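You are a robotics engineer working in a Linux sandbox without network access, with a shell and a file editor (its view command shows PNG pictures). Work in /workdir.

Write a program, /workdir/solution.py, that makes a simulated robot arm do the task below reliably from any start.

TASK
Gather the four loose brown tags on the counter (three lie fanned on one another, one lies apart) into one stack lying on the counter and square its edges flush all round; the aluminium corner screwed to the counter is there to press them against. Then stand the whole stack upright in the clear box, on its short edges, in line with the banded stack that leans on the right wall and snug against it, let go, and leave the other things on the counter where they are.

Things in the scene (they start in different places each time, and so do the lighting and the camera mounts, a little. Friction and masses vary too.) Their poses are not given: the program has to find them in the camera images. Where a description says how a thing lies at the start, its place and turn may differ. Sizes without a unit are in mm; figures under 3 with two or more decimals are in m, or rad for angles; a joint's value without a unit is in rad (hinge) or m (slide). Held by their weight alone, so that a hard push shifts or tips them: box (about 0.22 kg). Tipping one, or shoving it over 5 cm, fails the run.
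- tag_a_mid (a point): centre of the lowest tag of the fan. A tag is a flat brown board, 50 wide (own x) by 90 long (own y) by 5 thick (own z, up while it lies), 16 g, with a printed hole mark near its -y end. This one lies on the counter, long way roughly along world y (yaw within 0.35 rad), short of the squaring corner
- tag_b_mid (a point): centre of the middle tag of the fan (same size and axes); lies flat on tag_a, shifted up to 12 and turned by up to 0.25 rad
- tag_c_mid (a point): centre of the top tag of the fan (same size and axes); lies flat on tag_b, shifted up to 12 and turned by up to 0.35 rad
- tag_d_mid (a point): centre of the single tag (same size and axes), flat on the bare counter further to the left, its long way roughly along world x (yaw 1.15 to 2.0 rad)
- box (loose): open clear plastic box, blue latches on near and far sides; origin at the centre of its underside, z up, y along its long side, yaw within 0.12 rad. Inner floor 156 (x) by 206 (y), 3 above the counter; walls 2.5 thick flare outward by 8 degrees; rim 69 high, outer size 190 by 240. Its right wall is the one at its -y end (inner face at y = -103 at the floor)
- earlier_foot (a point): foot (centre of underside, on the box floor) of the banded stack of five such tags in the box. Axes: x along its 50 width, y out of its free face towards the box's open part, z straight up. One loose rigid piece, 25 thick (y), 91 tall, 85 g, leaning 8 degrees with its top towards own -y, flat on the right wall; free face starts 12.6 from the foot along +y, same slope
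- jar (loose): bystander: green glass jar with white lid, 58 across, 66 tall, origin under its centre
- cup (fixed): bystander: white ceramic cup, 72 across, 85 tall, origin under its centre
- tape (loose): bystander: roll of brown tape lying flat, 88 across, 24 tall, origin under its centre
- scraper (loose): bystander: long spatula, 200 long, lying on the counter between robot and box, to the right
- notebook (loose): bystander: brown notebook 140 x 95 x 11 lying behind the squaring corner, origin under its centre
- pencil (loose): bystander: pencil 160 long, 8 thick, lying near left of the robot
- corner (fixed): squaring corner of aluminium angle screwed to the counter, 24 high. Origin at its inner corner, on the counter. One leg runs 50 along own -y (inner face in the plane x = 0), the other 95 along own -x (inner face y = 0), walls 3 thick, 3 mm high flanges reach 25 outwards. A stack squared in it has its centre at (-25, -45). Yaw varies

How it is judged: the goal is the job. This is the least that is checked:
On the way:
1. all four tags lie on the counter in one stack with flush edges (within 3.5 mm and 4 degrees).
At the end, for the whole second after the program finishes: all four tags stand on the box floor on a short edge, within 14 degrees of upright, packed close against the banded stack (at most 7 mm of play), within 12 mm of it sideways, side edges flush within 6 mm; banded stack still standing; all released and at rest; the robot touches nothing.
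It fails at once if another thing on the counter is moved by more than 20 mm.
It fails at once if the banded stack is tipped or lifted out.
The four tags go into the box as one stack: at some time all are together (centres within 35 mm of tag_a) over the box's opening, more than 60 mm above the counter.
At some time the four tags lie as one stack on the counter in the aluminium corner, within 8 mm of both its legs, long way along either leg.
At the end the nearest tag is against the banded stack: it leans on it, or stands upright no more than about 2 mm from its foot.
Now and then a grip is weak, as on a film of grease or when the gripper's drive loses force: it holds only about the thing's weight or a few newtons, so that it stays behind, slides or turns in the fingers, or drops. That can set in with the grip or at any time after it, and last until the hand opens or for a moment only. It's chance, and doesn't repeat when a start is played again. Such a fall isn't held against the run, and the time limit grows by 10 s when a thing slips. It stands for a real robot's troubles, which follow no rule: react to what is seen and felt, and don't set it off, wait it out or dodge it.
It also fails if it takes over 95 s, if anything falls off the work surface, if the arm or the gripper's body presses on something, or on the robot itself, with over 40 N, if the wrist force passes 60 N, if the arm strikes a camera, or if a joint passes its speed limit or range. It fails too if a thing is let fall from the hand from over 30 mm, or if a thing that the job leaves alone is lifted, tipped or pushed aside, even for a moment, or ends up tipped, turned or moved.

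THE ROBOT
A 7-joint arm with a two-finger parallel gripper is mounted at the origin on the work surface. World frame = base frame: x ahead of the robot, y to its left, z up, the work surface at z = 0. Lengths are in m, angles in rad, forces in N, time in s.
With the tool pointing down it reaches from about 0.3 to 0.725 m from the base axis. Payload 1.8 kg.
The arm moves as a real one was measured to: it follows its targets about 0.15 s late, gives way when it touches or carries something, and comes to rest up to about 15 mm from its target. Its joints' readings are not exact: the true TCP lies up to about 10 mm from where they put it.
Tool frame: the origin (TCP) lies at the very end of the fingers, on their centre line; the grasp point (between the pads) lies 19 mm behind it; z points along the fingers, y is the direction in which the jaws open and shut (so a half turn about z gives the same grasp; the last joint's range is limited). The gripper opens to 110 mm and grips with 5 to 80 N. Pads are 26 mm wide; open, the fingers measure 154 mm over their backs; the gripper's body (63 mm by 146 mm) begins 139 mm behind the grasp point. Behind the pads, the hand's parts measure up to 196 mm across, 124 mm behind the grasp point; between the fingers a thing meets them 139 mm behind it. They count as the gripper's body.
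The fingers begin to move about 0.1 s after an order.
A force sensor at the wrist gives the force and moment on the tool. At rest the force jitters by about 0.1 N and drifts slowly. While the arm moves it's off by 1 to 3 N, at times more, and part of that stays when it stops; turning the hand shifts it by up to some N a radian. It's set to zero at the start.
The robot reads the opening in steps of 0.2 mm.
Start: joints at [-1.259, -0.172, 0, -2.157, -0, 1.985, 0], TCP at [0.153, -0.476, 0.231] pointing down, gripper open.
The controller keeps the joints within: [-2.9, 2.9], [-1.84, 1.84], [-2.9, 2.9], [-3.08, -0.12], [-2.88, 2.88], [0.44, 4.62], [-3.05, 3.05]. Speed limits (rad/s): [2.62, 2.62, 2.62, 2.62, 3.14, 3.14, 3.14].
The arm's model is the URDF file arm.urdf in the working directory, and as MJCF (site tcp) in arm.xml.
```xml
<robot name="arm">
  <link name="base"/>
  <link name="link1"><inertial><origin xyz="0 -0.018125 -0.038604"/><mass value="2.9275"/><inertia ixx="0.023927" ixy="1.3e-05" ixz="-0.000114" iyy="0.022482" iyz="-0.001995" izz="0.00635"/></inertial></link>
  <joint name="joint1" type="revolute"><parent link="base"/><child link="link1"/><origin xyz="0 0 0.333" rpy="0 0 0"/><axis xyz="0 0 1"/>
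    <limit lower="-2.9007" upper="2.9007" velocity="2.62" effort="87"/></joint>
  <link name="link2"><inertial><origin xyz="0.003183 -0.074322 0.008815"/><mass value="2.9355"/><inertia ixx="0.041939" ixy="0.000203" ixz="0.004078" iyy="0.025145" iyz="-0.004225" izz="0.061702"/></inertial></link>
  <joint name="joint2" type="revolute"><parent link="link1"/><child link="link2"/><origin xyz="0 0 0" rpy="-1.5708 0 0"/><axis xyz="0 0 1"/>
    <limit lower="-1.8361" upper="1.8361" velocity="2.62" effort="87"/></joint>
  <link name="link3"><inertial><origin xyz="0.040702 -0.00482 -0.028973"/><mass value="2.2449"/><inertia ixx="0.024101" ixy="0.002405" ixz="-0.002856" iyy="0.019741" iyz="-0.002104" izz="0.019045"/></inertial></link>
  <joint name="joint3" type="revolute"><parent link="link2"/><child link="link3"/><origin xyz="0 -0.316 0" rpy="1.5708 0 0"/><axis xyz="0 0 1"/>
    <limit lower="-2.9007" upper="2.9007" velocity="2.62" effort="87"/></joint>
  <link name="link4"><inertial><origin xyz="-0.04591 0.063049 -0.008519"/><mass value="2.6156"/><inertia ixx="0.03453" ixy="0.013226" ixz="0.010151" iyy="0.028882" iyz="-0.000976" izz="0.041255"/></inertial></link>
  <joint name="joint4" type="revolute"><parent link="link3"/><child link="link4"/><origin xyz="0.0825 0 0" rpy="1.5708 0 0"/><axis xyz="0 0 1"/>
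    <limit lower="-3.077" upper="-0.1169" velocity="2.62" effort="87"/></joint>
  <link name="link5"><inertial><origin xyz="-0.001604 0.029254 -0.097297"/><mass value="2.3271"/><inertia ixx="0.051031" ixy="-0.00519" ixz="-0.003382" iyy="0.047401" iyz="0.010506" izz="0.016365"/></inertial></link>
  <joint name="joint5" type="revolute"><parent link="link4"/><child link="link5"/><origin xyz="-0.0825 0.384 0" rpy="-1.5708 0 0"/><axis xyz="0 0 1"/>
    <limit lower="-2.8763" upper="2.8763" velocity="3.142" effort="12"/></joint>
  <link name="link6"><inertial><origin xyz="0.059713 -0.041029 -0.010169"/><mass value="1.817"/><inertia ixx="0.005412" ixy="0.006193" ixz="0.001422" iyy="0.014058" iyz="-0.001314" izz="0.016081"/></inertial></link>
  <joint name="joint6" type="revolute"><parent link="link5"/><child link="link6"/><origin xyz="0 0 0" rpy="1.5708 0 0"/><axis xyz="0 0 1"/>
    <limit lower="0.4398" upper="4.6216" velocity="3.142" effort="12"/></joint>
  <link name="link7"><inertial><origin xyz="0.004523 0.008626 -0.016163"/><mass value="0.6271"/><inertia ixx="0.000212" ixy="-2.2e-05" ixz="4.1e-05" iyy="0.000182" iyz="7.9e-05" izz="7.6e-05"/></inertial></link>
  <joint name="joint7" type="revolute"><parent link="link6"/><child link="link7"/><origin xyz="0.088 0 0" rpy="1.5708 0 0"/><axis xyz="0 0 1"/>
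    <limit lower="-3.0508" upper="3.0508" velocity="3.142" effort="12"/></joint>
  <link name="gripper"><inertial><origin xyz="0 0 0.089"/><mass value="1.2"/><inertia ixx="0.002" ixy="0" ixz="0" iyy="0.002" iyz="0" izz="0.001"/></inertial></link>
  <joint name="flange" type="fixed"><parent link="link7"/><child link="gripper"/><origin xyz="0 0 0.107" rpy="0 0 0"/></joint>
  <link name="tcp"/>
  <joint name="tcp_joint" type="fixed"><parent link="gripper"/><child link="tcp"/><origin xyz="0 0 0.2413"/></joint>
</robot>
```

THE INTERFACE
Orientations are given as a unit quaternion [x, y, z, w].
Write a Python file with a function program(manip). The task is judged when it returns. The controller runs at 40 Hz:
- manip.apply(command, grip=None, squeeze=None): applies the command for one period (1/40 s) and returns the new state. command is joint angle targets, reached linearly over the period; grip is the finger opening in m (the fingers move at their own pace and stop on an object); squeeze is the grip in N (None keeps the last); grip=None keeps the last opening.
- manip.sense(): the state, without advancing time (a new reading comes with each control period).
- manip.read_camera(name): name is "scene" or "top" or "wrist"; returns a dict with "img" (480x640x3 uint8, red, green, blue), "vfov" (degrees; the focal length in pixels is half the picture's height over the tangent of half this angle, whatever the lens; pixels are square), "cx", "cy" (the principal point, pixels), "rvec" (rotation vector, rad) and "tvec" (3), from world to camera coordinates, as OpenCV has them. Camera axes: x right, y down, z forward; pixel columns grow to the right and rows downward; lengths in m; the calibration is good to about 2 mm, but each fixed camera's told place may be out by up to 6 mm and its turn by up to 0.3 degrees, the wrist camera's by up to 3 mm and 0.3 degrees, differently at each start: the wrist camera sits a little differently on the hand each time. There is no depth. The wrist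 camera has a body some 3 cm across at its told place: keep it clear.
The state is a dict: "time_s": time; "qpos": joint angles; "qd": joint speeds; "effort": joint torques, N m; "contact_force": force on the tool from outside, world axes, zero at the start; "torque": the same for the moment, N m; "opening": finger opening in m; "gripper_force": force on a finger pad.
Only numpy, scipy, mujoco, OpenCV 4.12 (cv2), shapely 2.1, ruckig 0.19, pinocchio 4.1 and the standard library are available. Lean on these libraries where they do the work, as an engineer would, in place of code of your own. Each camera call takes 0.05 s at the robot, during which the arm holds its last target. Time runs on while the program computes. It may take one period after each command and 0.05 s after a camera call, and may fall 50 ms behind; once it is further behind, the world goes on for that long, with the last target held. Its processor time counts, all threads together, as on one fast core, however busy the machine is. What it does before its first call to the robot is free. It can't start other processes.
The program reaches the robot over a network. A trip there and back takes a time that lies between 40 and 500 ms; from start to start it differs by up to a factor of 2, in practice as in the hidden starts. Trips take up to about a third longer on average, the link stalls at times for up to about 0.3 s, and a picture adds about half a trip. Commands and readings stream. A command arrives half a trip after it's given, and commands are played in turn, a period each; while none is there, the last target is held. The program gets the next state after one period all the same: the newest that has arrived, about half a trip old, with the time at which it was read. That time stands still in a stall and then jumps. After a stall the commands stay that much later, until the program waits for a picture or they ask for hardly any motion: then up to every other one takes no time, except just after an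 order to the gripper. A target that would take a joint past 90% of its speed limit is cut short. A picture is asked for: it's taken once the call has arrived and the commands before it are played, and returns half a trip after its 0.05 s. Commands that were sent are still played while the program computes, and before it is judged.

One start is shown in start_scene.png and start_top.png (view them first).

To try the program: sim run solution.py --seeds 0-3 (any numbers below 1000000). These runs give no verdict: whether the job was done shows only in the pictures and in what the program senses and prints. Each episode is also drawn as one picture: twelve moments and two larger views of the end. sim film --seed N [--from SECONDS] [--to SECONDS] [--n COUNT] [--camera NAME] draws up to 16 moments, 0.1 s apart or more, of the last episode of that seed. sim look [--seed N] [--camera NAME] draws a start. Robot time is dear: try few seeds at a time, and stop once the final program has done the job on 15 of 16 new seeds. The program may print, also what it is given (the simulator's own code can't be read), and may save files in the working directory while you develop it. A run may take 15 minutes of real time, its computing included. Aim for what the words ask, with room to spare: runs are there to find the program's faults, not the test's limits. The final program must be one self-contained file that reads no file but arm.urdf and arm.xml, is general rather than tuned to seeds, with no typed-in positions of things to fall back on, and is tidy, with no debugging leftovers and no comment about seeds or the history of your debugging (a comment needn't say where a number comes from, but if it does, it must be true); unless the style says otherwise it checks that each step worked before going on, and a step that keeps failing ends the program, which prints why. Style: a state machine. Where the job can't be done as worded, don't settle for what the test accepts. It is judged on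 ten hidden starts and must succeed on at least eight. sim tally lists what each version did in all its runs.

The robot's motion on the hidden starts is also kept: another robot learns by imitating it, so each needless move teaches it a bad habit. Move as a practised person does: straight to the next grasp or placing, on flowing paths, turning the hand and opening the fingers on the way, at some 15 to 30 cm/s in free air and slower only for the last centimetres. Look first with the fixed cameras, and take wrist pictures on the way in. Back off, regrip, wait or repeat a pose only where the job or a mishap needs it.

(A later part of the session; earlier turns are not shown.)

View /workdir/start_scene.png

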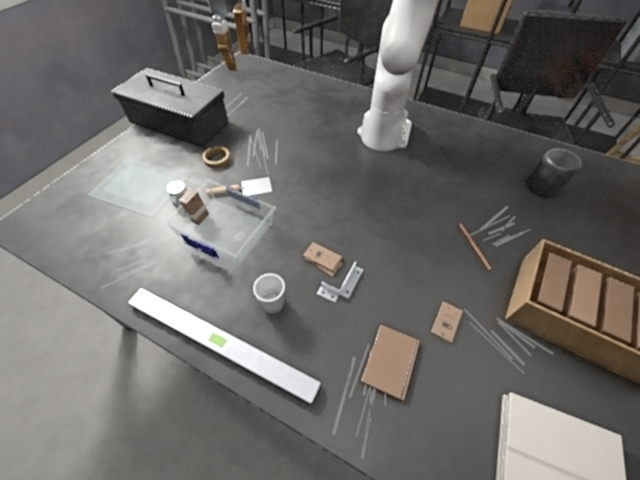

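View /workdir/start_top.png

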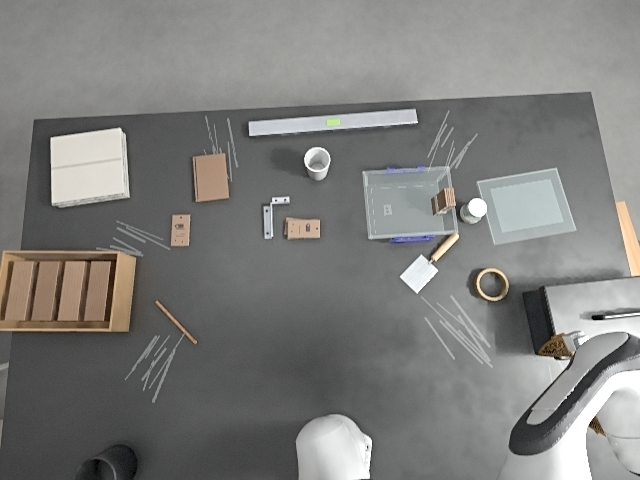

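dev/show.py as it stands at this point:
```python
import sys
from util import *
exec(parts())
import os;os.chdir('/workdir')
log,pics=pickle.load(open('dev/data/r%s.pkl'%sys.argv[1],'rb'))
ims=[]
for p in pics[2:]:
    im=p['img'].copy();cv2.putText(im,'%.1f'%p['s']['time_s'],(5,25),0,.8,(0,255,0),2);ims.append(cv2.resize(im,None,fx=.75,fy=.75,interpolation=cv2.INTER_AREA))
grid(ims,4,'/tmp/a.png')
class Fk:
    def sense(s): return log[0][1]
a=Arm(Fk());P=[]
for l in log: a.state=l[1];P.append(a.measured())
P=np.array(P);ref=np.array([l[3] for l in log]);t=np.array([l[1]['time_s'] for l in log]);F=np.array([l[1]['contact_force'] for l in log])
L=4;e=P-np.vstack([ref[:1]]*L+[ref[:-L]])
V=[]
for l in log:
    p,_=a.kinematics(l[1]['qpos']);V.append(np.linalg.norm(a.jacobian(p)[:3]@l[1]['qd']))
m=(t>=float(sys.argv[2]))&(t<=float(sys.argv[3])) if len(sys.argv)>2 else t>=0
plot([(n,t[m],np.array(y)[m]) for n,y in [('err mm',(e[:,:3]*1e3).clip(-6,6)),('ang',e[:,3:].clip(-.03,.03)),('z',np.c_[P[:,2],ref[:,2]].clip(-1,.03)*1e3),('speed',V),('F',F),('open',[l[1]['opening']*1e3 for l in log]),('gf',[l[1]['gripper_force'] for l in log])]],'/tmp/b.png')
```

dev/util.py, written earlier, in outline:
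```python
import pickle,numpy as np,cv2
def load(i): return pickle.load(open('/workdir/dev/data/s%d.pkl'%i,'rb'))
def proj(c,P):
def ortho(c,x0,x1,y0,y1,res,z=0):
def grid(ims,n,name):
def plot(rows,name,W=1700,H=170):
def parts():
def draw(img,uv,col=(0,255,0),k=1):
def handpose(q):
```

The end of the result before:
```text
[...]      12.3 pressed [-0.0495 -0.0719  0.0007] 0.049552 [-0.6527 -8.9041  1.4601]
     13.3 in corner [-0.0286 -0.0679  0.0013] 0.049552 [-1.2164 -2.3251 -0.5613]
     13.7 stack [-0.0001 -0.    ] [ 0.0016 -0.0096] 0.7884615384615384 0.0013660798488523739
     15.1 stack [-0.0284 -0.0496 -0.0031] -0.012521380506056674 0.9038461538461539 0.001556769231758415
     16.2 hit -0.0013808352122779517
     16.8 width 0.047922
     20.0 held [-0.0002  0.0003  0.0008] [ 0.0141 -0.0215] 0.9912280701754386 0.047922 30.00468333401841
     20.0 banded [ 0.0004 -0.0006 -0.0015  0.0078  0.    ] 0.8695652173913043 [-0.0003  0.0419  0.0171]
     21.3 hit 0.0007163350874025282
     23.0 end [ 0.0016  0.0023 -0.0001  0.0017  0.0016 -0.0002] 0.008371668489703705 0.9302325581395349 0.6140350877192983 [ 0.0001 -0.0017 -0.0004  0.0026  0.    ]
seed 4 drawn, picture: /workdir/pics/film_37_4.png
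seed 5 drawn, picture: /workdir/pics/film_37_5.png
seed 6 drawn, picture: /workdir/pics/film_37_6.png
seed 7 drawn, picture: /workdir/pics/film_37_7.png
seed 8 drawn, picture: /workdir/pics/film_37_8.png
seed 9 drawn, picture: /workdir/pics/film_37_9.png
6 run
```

```bash
cd /workdir/dev; python show.py 8; cp /tmp/a.png /tmp/c.png; python show.py 6 11 23; cp /tmp/c.png /tmp/a.png
```

View /tmp/a.png

View /tmp/b.png

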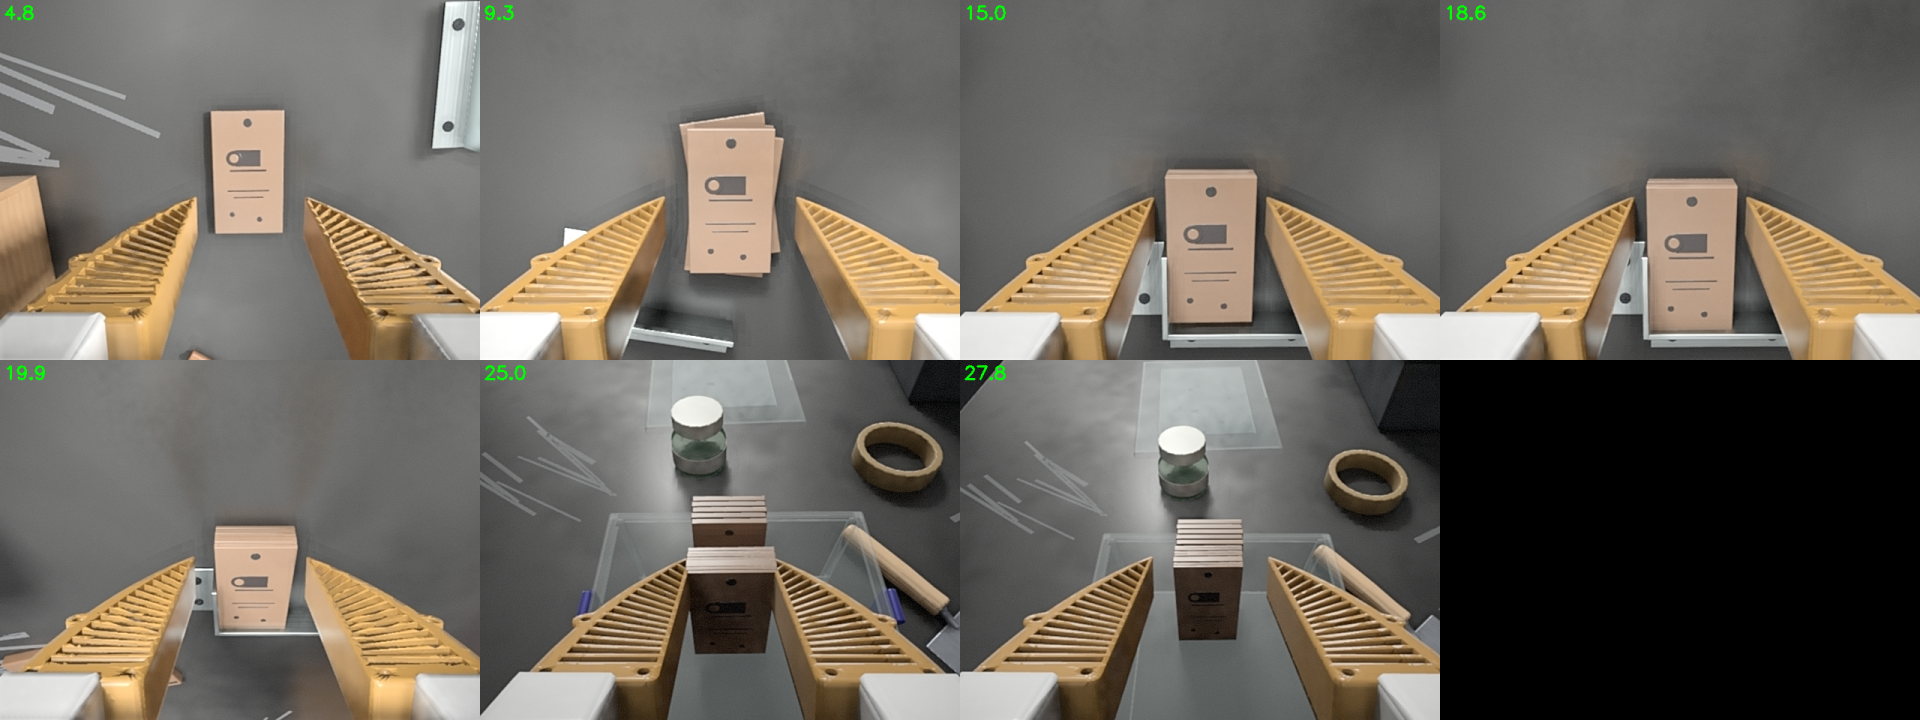

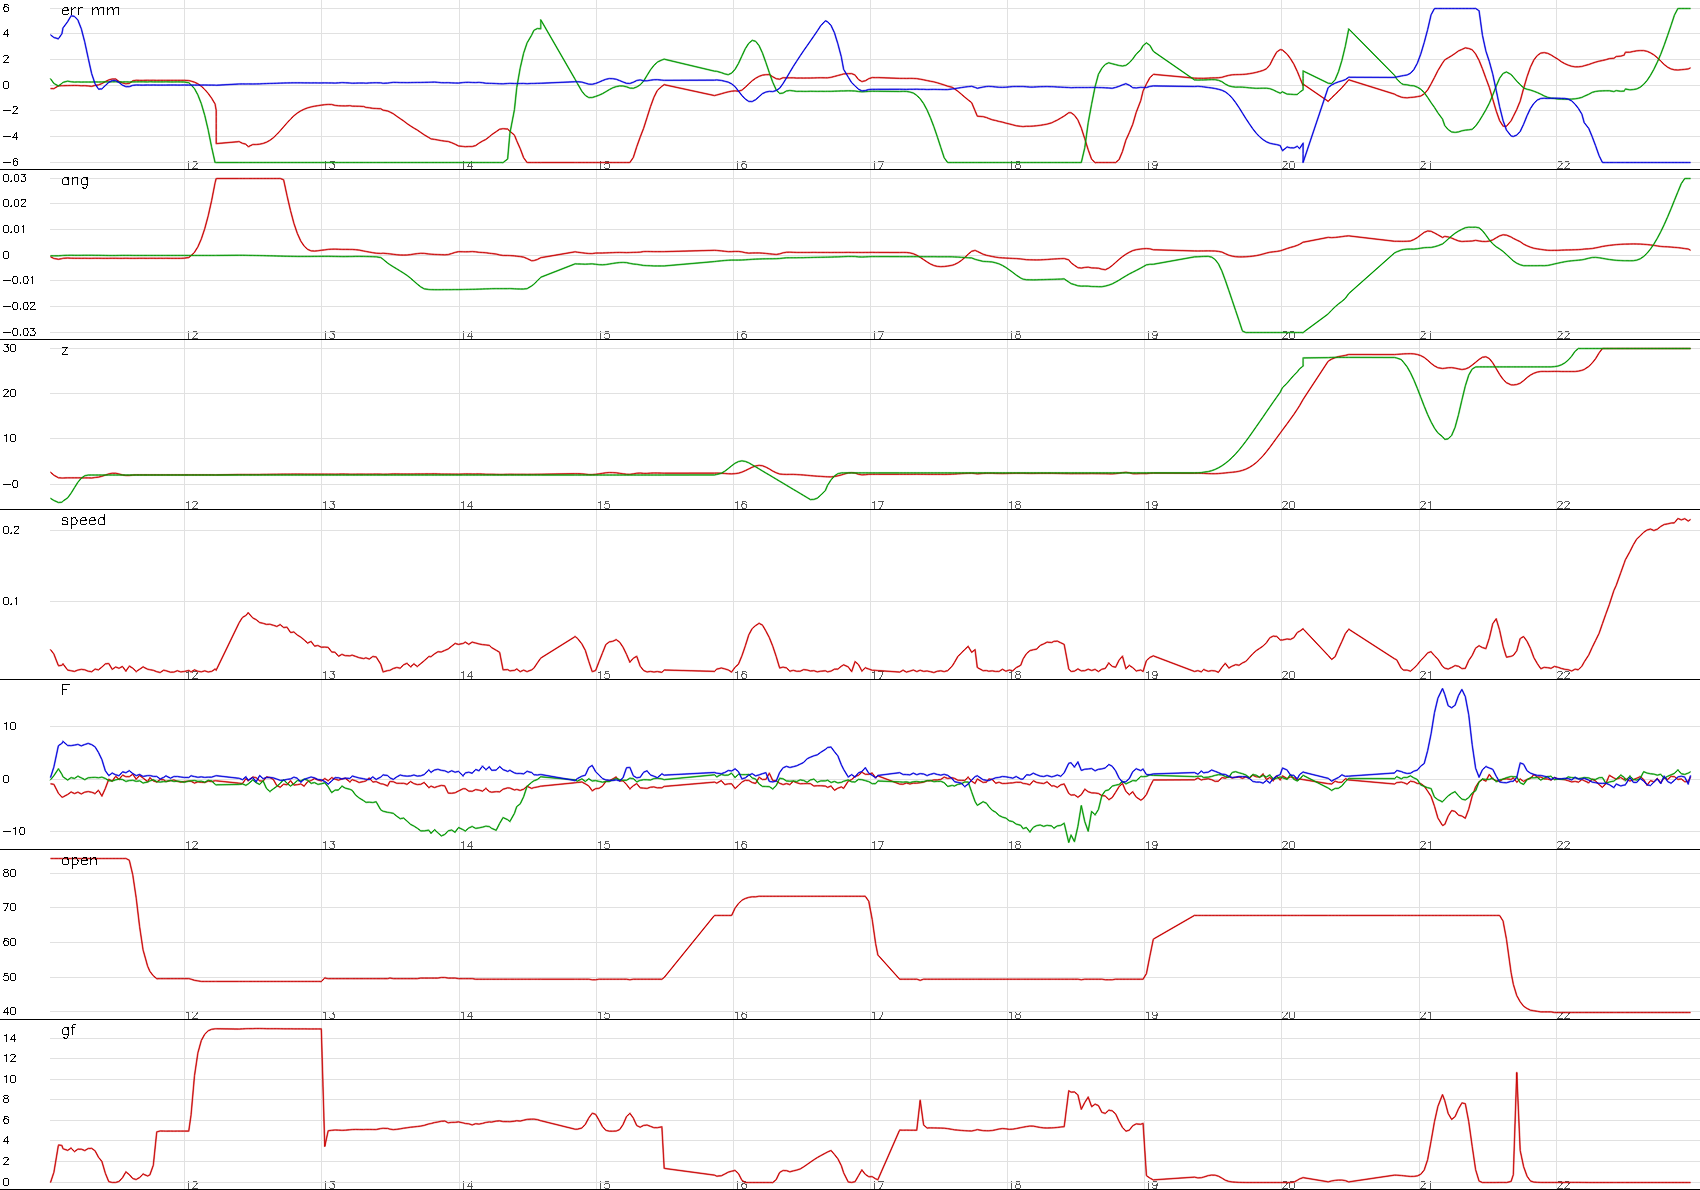

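```bash
cd /workdir; sim film --seed 6 --from 20.8 --to 21.5 --n 4 --camera scene; sim film --seed 6 --from 20.8 --to 21.5 --n 4 --camera top; cd dev; python - <<'E'
from util import *
exec(parts())
from scipy import optimize
for i in range(20):
    top=View(load(i)['top']);bl=[b for b in top.blobs(top.brown(),.005,.003) if b.area<.008 and on_counter(b.centre) and b.centre[1]>0]
    c=find_corner(top,min(bl,key=lambda b:b.centre[1]).centre)
    plan,g=top.plan(top.light,(.7,0),.2,.002,.085)
    yy,xx=np.mgrid[-22:23,-22:23]*2;r=np.hypot(xx,yy);T=((r<36)&(r>30))*1.-((r>37)&(r<43))*1.
    _,s,_,(u,v)=cv2.minMaxLoc(cv2.matchTemplate(plan,T.astype('f'),cv2.TM_CCOEFF_NORMED));p=g[v+22,u+22];print(i,round(s,2),p,to_local(c,p),c[:2])
E
```

```text
picture: /workdir/pics/part_0_6.png
picture: /workdir/pics/part_1_6.png
0 0.62 [0.788 0.032 0.085] [ 0.1935 -0.2243  0.085 ] [0.5791 0.2421]
1 0.47 [0.72  0.01  0.085] [ 0.1968 -0.2883  0.085 ] [0.5049 0.2849]
2 0.56 [0.754 0.08  0.085] [ 0.1569 -0.1849  0.085 ] [0.594  0.2623]
3 0.59 [0.762 0.024 0.085] [ 0.177  -0.1976  0.085 ] [0.5912 0.2269]
4 0.57 [0.776 0.044 0.085] [ 0.1705 -0.1906  0.085 ] [0.5891 0.2185]
5 0.55 [0.73  0.054 0.085] [ 0.0907 -0.1432  0.085 ] [0.6339 0.1936]
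6 0.68 [0.726 0.014 0.085] [ 0.0776 -0.13    0.085 ] [0.6619 0.1512]
7 0.6 [0.768 0.01  0.085] [ 0.1718 -0.2967  0.085 ] [0.61   0.3143]
8 0.62 [0.77  0.034 0.085] [ 0.1819 -0.1604  0.085 ] [0.5987 0.2057]
9 0.52 [0.778 0.056 0.085] [ 0.1877 -0.1809  0.085 ] [0.5912 0.2378]
10 0.63 [0.75  0.02  0.085] [ 0.0596 -0.1651  0.085 ] [0.6774 0.1798]
11 0.55 [0.772 0.026 0.085] [ 0.3074 -0.2349  0.085 ] [0.4724 0.2708]
12 0.55 [0.768 0.038 0.085] [ 0.2333 -0.0942  0.085 ] [0.5479 0.1598]
13 0.53 [0.788 0.038 0.085] [ 0.168  -0.1832  0.085 ] [0.6294 0.2294]
14 0.55 [ 0.774 -0.04   0.085] [ 0.172  -0.1815  0.085 ] [0.5897 0.1289]
15 0.53 [0.786 0.076 0.085] [ 0.1876 -0.144   0.085 ] [0.5874 0.2044]
16 0.52 [0.748 0.072 0.085] [ 0.1488 -0.1185  0.085 ] [0.6085 0.2013]
17 0.62 [0.754 0.104 0.085] [ 0.1647 -0.1222  0.085 ] [0.5971 0.236 ]
18 0.57 [ 0.64  -0.01   0.085] [ 0.0456 -0.1269  0.085 ] [0.6002 0.1189]
19 0.58 [0.76  0.066 0.085] [ 0.2186 -0.259   0.085 ] [0.5153 0.3004]
```

View /workdir/pics/part_0_6.png

View /workdir/pics/part_1_6.png

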